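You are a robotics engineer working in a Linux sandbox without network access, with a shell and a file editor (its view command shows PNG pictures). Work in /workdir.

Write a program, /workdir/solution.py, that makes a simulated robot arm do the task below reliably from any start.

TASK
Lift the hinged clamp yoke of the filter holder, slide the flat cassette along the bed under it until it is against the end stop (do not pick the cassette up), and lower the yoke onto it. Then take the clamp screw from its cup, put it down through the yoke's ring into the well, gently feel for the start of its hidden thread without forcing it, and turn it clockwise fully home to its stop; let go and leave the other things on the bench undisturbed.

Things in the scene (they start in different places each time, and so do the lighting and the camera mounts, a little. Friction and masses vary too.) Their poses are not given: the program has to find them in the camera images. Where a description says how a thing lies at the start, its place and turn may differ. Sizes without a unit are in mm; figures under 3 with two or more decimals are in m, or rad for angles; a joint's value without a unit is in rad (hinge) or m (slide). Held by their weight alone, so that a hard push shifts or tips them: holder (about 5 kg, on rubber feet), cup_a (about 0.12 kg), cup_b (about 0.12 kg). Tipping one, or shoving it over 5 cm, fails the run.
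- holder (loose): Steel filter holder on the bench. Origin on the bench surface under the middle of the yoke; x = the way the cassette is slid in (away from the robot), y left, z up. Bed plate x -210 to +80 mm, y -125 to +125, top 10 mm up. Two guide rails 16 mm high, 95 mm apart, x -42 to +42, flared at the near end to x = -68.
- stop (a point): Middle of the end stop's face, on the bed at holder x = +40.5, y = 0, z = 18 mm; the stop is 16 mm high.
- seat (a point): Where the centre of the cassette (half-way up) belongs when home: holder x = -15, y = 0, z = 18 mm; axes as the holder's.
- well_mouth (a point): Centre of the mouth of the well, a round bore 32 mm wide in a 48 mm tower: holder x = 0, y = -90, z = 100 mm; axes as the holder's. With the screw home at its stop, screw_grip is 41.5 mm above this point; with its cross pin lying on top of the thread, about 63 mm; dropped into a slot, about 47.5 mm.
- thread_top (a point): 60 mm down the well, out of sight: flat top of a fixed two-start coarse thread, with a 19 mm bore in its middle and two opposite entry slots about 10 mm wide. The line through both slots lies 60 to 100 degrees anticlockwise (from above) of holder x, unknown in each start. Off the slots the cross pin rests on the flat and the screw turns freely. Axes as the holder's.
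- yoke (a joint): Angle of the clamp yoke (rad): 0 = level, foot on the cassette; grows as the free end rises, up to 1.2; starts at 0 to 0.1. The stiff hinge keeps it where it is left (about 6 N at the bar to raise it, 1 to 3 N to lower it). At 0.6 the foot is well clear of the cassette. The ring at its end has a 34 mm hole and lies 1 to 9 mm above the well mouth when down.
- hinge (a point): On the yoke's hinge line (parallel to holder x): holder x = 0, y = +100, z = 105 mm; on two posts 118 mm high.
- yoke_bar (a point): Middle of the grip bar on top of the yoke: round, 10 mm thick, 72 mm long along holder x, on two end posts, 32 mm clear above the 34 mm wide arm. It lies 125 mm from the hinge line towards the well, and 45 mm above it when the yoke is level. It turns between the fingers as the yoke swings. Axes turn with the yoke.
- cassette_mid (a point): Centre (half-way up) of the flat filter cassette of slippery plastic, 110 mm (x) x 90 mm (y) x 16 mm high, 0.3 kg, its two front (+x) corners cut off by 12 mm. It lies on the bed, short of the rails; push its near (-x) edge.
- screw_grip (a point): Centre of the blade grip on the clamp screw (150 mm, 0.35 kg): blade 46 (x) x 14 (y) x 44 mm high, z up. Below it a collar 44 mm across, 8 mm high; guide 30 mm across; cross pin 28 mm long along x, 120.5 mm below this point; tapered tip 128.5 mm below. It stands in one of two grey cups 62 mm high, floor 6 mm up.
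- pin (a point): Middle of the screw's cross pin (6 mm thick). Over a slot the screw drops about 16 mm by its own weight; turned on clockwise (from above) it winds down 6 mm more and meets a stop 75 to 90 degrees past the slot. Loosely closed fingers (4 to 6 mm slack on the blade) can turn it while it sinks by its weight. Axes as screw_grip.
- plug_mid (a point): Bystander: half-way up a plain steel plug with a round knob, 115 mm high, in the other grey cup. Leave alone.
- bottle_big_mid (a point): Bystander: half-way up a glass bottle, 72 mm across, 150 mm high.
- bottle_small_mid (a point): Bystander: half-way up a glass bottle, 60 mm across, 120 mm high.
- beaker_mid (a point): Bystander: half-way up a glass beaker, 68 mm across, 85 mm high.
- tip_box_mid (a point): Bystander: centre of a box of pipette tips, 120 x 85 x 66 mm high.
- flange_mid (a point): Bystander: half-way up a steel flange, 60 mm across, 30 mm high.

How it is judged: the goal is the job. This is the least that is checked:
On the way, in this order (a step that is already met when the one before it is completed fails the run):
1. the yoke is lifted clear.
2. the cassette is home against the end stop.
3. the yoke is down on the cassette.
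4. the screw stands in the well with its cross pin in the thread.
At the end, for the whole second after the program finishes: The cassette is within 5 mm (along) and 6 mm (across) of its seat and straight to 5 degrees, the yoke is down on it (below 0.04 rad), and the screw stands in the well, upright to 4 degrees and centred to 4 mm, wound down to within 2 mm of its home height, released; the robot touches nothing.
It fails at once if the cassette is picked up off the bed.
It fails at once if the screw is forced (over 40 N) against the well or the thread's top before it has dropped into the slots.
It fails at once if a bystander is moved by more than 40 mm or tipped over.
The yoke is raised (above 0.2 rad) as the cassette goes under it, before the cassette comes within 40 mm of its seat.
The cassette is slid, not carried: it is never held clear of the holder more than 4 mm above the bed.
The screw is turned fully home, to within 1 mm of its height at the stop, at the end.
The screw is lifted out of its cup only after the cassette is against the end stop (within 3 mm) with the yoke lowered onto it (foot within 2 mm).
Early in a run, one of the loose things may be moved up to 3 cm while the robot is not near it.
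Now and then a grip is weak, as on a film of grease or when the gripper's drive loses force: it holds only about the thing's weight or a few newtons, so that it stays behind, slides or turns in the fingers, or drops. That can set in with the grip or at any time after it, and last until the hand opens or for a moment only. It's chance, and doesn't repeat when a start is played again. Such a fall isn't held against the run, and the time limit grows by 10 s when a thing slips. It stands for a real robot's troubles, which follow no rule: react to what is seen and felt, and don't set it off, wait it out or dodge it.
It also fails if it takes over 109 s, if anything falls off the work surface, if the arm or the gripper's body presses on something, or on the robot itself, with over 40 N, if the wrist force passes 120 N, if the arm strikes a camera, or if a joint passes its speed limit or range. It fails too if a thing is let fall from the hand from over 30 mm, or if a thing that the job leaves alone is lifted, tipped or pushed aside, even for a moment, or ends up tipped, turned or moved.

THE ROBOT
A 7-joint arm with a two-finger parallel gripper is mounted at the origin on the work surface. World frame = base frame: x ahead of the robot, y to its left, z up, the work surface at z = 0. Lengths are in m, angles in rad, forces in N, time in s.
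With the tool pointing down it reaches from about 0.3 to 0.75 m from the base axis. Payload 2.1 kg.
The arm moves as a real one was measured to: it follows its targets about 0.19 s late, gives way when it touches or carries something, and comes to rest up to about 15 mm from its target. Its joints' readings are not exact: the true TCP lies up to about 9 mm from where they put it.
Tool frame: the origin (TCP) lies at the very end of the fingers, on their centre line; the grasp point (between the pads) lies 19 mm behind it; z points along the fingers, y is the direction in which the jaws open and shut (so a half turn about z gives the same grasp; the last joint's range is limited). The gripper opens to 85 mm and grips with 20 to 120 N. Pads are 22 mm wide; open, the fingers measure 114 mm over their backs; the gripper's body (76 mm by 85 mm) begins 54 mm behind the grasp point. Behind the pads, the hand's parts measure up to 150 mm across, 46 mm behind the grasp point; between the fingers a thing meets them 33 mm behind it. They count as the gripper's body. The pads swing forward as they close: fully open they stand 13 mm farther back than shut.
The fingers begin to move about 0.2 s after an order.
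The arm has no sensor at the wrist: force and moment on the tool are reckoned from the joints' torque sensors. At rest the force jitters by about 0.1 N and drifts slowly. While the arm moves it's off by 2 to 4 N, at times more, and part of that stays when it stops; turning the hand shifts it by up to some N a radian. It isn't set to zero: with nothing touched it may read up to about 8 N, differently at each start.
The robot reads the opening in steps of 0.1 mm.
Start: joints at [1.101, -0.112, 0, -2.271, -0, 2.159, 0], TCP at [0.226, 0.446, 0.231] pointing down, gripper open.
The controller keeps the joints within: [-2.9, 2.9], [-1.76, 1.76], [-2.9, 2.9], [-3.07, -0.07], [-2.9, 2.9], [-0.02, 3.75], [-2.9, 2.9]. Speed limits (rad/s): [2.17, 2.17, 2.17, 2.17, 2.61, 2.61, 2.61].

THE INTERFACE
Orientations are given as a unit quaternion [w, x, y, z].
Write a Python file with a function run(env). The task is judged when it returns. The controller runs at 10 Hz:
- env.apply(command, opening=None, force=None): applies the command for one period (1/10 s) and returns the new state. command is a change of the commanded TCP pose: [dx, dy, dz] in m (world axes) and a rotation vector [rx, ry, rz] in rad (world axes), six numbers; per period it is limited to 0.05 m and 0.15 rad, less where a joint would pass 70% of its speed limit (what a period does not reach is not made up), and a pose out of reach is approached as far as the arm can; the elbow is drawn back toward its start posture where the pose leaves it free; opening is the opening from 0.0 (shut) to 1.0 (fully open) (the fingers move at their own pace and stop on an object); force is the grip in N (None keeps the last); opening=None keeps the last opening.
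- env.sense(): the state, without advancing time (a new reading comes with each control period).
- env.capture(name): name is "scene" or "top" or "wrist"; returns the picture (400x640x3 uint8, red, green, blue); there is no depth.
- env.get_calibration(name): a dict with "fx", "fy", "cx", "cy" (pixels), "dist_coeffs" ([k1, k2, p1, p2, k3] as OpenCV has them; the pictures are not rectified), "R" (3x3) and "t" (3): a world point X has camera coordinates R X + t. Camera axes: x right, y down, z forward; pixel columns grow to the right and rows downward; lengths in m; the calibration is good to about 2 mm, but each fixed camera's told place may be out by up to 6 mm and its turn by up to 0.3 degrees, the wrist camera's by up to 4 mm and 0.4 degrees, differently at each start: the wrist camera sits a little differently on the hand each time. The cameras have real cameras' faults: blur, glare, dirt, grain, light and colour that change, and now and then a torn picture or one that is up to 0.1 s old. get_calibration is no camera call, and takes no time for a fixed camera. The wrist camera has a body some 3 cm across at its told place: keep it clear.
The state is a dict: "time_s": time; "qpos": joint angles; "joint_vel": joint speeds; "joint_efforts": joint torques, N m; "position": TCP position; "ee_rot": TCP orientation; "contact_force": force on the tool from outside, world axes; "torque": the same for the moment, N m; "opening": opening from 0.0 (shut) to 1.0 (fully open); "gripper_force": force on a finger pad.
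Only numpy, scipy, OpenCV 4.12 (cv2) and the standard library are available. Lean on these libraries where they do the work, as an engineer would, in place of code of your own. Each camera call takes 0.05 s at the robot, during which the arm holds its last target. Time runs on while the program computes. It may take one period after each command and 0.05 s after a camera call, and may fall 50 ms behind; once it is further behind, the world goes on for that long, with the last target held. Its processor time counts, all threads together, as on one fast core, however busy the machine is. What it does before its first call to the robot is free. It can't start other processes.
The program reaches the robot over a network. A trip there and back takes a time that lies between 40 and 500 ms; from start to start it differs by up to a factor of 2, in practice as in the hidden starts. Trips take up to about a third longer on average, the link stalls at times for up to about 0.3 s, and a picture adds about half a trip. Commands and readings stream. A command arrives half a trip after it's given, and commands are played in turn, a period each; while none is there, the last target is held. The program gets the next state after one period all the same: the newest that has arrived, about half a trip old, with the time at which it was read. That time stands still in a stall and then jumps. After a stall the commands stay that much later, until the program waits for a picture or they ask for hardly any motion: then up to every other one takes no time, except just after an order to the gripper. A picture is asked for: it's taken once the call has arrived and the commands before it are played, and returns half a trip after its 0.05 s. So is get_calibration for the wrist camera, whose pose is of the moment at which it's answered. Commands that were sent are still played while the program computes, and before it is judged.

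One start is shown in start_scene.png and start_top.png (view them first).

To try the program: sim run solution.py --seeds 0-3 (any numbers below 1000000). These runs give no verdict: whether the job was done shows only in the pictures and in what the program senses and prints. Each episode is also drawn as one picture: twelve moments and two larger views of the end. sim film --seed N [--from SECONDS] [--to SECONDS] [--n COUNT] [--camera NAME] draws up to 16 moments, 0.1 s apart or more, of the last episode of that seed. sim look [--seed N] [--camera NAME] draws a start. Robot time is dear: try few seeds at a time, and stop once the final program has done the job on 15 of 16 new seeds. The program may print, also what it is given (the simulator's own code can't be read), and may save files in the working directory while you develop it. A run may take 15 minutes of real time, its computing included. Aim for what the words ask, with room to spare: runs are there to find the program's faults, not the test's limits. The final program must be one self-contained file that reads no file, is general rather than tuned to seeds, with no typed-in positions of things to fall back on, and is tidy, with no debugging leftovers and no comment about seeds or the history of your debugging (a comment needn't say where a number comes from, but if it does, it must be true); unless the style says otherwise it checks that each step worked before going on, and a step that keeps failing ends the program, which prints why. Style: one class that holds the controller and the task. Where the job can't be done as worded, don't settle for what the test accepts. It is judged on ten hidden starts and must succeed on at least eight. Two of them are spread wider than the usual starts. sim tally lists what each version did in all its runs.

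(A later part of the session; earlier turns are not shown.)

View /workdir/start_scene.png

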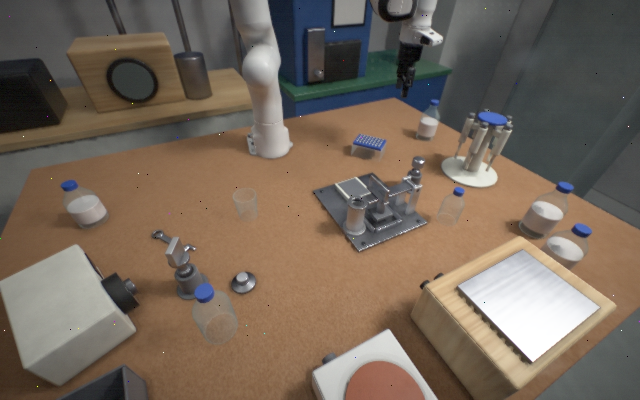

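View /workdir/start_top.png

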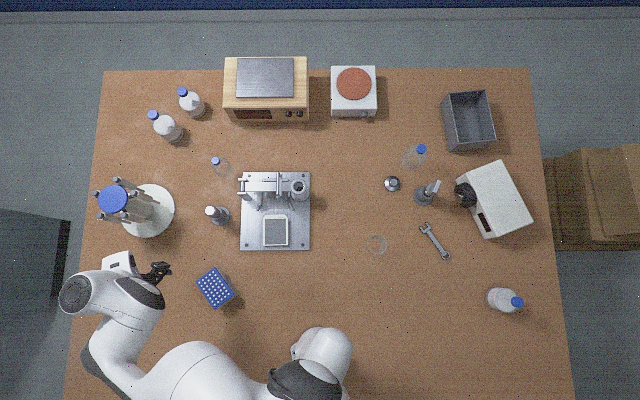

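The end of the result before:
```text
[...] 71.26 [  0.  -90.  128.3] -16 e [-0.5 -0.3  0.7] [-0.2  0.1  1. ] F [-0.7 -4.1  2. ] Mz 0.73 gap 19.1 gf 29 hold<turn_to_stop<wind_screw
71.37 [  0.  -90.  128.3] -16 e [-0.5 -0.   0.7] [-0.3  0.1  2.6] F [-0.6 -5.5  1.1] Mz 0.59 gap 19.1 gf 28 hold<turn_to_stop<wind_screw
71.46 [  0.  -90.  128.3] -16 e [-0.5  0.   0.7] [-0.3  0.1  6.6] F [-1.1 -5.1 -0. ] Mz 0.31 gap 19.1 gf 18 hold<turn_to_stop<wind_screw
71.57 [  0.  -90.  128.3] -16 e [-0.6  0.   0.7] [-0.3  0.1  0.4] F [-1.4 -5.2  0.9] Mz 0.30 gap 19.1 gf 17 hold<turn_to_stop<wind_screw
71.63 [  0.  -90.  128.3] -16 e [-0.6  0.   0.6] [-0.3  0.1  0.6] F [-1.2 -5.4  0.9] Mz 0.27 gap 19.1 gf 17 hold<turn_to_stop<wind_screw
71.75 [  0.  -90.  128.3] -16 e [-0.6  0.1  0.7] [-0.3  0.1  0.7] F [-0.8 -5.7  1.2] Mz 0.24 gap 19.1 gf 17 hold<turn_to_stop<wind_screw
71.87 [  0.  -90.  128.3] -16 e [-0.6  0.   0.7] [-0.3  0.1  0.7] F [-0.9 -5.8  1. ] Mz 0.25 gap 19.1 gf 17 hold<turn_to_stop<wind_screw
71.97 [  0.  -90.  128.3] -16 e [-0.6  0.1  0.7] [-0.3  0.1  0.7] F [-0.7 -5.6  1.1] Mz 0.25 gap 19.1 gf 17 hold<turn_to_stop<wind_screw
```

View /workdir/dev/a.png

```bash
cd /workdir && for k in 2333 3282 5396; do python3 dev/show.py $k '
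W=[l for l in L["log"] if "turn_to_stop" in l["who"] or "wind" in l["who"] and "set_gap" in l["who"]]
print(" ".join("%.0f:%.2f/%.0f"%(heading(inv(l["holder"])@l["tool"])/DEG,l["s"]["joint_efforts"][6],l["s"]["gripper_force"]) for l in W[8::2]))
for q in L["fits"]:
  if q["who"].startswith("look_into"):print(q["x"]*1e3,q["seen"])
'; done
```

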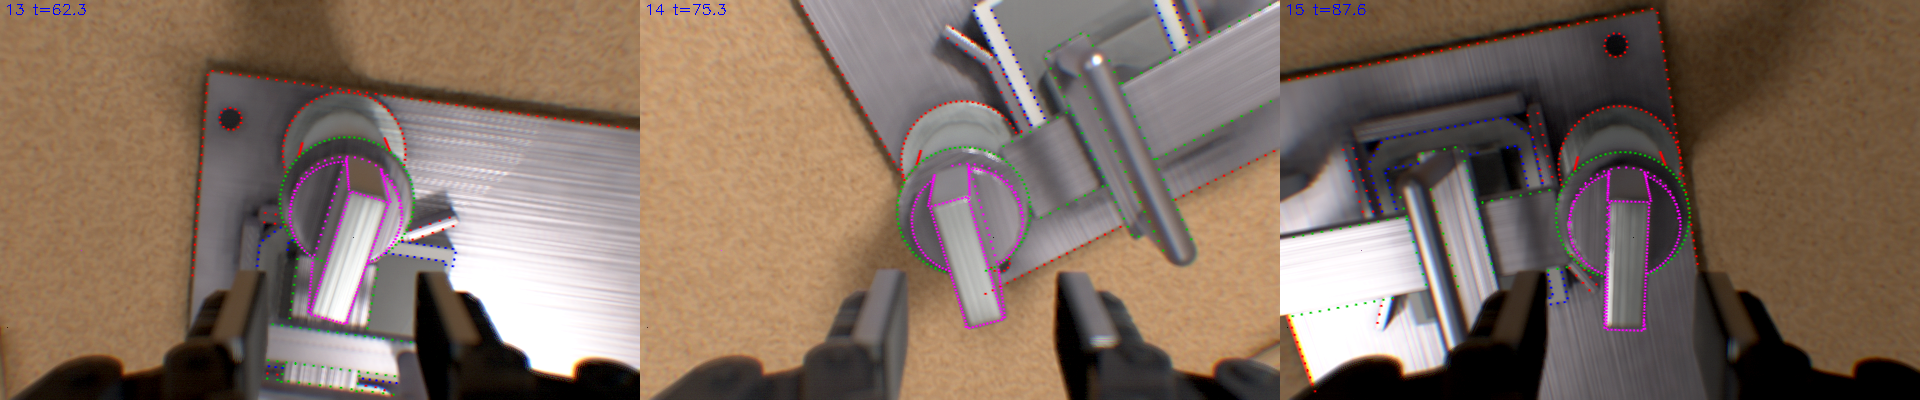

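```text
108:0.58/0 108:0.64/0 108:0.33/0 108:0.56/0 108:0.24/0 108:0.77/0 107:0.90/0 104:0.83/0 98:0.98/0 93:0.85/0 88:0.56/0 83:1.06/0 79:1.19/0 73:-0.24/0 77:0.45/0 79:0.27/0 80:0.25/0 80:0.13/0 80:0.16/0 81:0.96/0 81:0.55/0 81:0.72/0 81:0.51/0 81:0.62/0 81:0.85/0 81:0.89/0 81:0.54/0 81:0.24/0 81:0.46/0 81:1.04/0 77:0.90/0 72:0.68/1 67:1.19/1 63:1.07/1 57:0.96/1 52:0.92/1 48:1.18/1 43:0.93/1 37:0.84/1 32:1.07/1 27:0.93/1 22:0.50/0 17:0.60/0 12:0.16/0 8:0.16/0 4:0.20/0 -1:0.33/0 -6:0.15/0 -11:-0.08/0 -15:0.02/0 -21:-0.20/1 -25:-0.27/5 -30:0.31/14 -34:0.54/32 -39:1.03/49 -42:1.42/65 -45:1.67/79 -49:1.43/114 -48:-0.06/65 -44:-0.19/67 -43:-0.06/67 -43:-0.06/67 -43:0.07/41 167:-0.04/0 167:-0.47/0 167:-0.54/0 167:-0.62/0 167:-0.55/0 167:-0.43/0 167:-0.53/0 167:-0.64/0 167:-0.56/0 167:-0.57/0 167:-0.58/0 167:-0.07/0 167:-0.75/0 162:-0.04/0 158:0.29/2 153:0.29/7 148:0.40/19 147:-0.45/6 151:-0.65/4 152:-0.47/4 152:-0.39/4 152:-0.31/4 152:-0.28/0
[   0.1    2.8   40.7  -14.1   -5.4 1406.7] [0.6]
[   2.     0.1   38.9   11.5   -3.1 -221.8] [0.6]
[  -1.    -0.3   39.6   -3.     5.2 2927.6] [0.6]
108:-1.02/0 108:-0.58/0 108:-0.09/0 108:0.03/0 108:-0.19/0 107:-0.19/0 104:-0.40/0 100:-0.25/0 94:-0.36/0 89:-0.29/1 84:-0.19/1 79:-0.25/1 75:-0.06/0 69:-0.17/0 64:-0.01/1 60:-0.08/1 55:-0.06/1 49:0.22/1 45:0.39/1 39:0.31/1 34:0.39/1 30:0.36/1 24:0.34/1 19:0.23/1 14:0.36/0 10:0.26/0 6:0.43/0 -1:0.85/0 -5:0.60/0 -9:0.16/0 -7:-0.23/0 -4:-0.24/0 -4:-0.23/0 -4:-0.23/0 -4:-0.26/0
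[ -0.5   1.9  40.8  -5.7   0.2 -83.6] [0.7]
108:0.13/0 108:0.76/0 108:0.51/0 108:0.15/0 108:0.39/0 108:0.57/0 108:0.68/0 107:0.82/0 103:0.68/0 98:0.68/0 93:0.55/0 89:0.64/0 84:0.58/0 78:0.43/0 76:0.50/1 68:0.52/1 64:0.47/1 59:0.41/1 54:0.50/1 49:0.33/1 44:0.34/1 39:0.27/1 34:0.29/1 29:0.20/1 24:0.18/1 19:0.19/0 14:0.02/0 9:0.16/0 4:0.17/0 -1:0.25/0 -6:0.20/0 -11:0.17/0 -16:0.23/0 -18:0.18/1 -26:0.42/5 -31:0.69/14 -35:1.13/27 -39:1.74/43 -43:2.33/58 -44:0.88/36 -41:0.81/33 -40:0.75/33 -40:0.77/33 -40:0.80/33 -41:0.09/0
[   2.     1.2   37.6    2.5   13.7 -197.6] [0.7]
```

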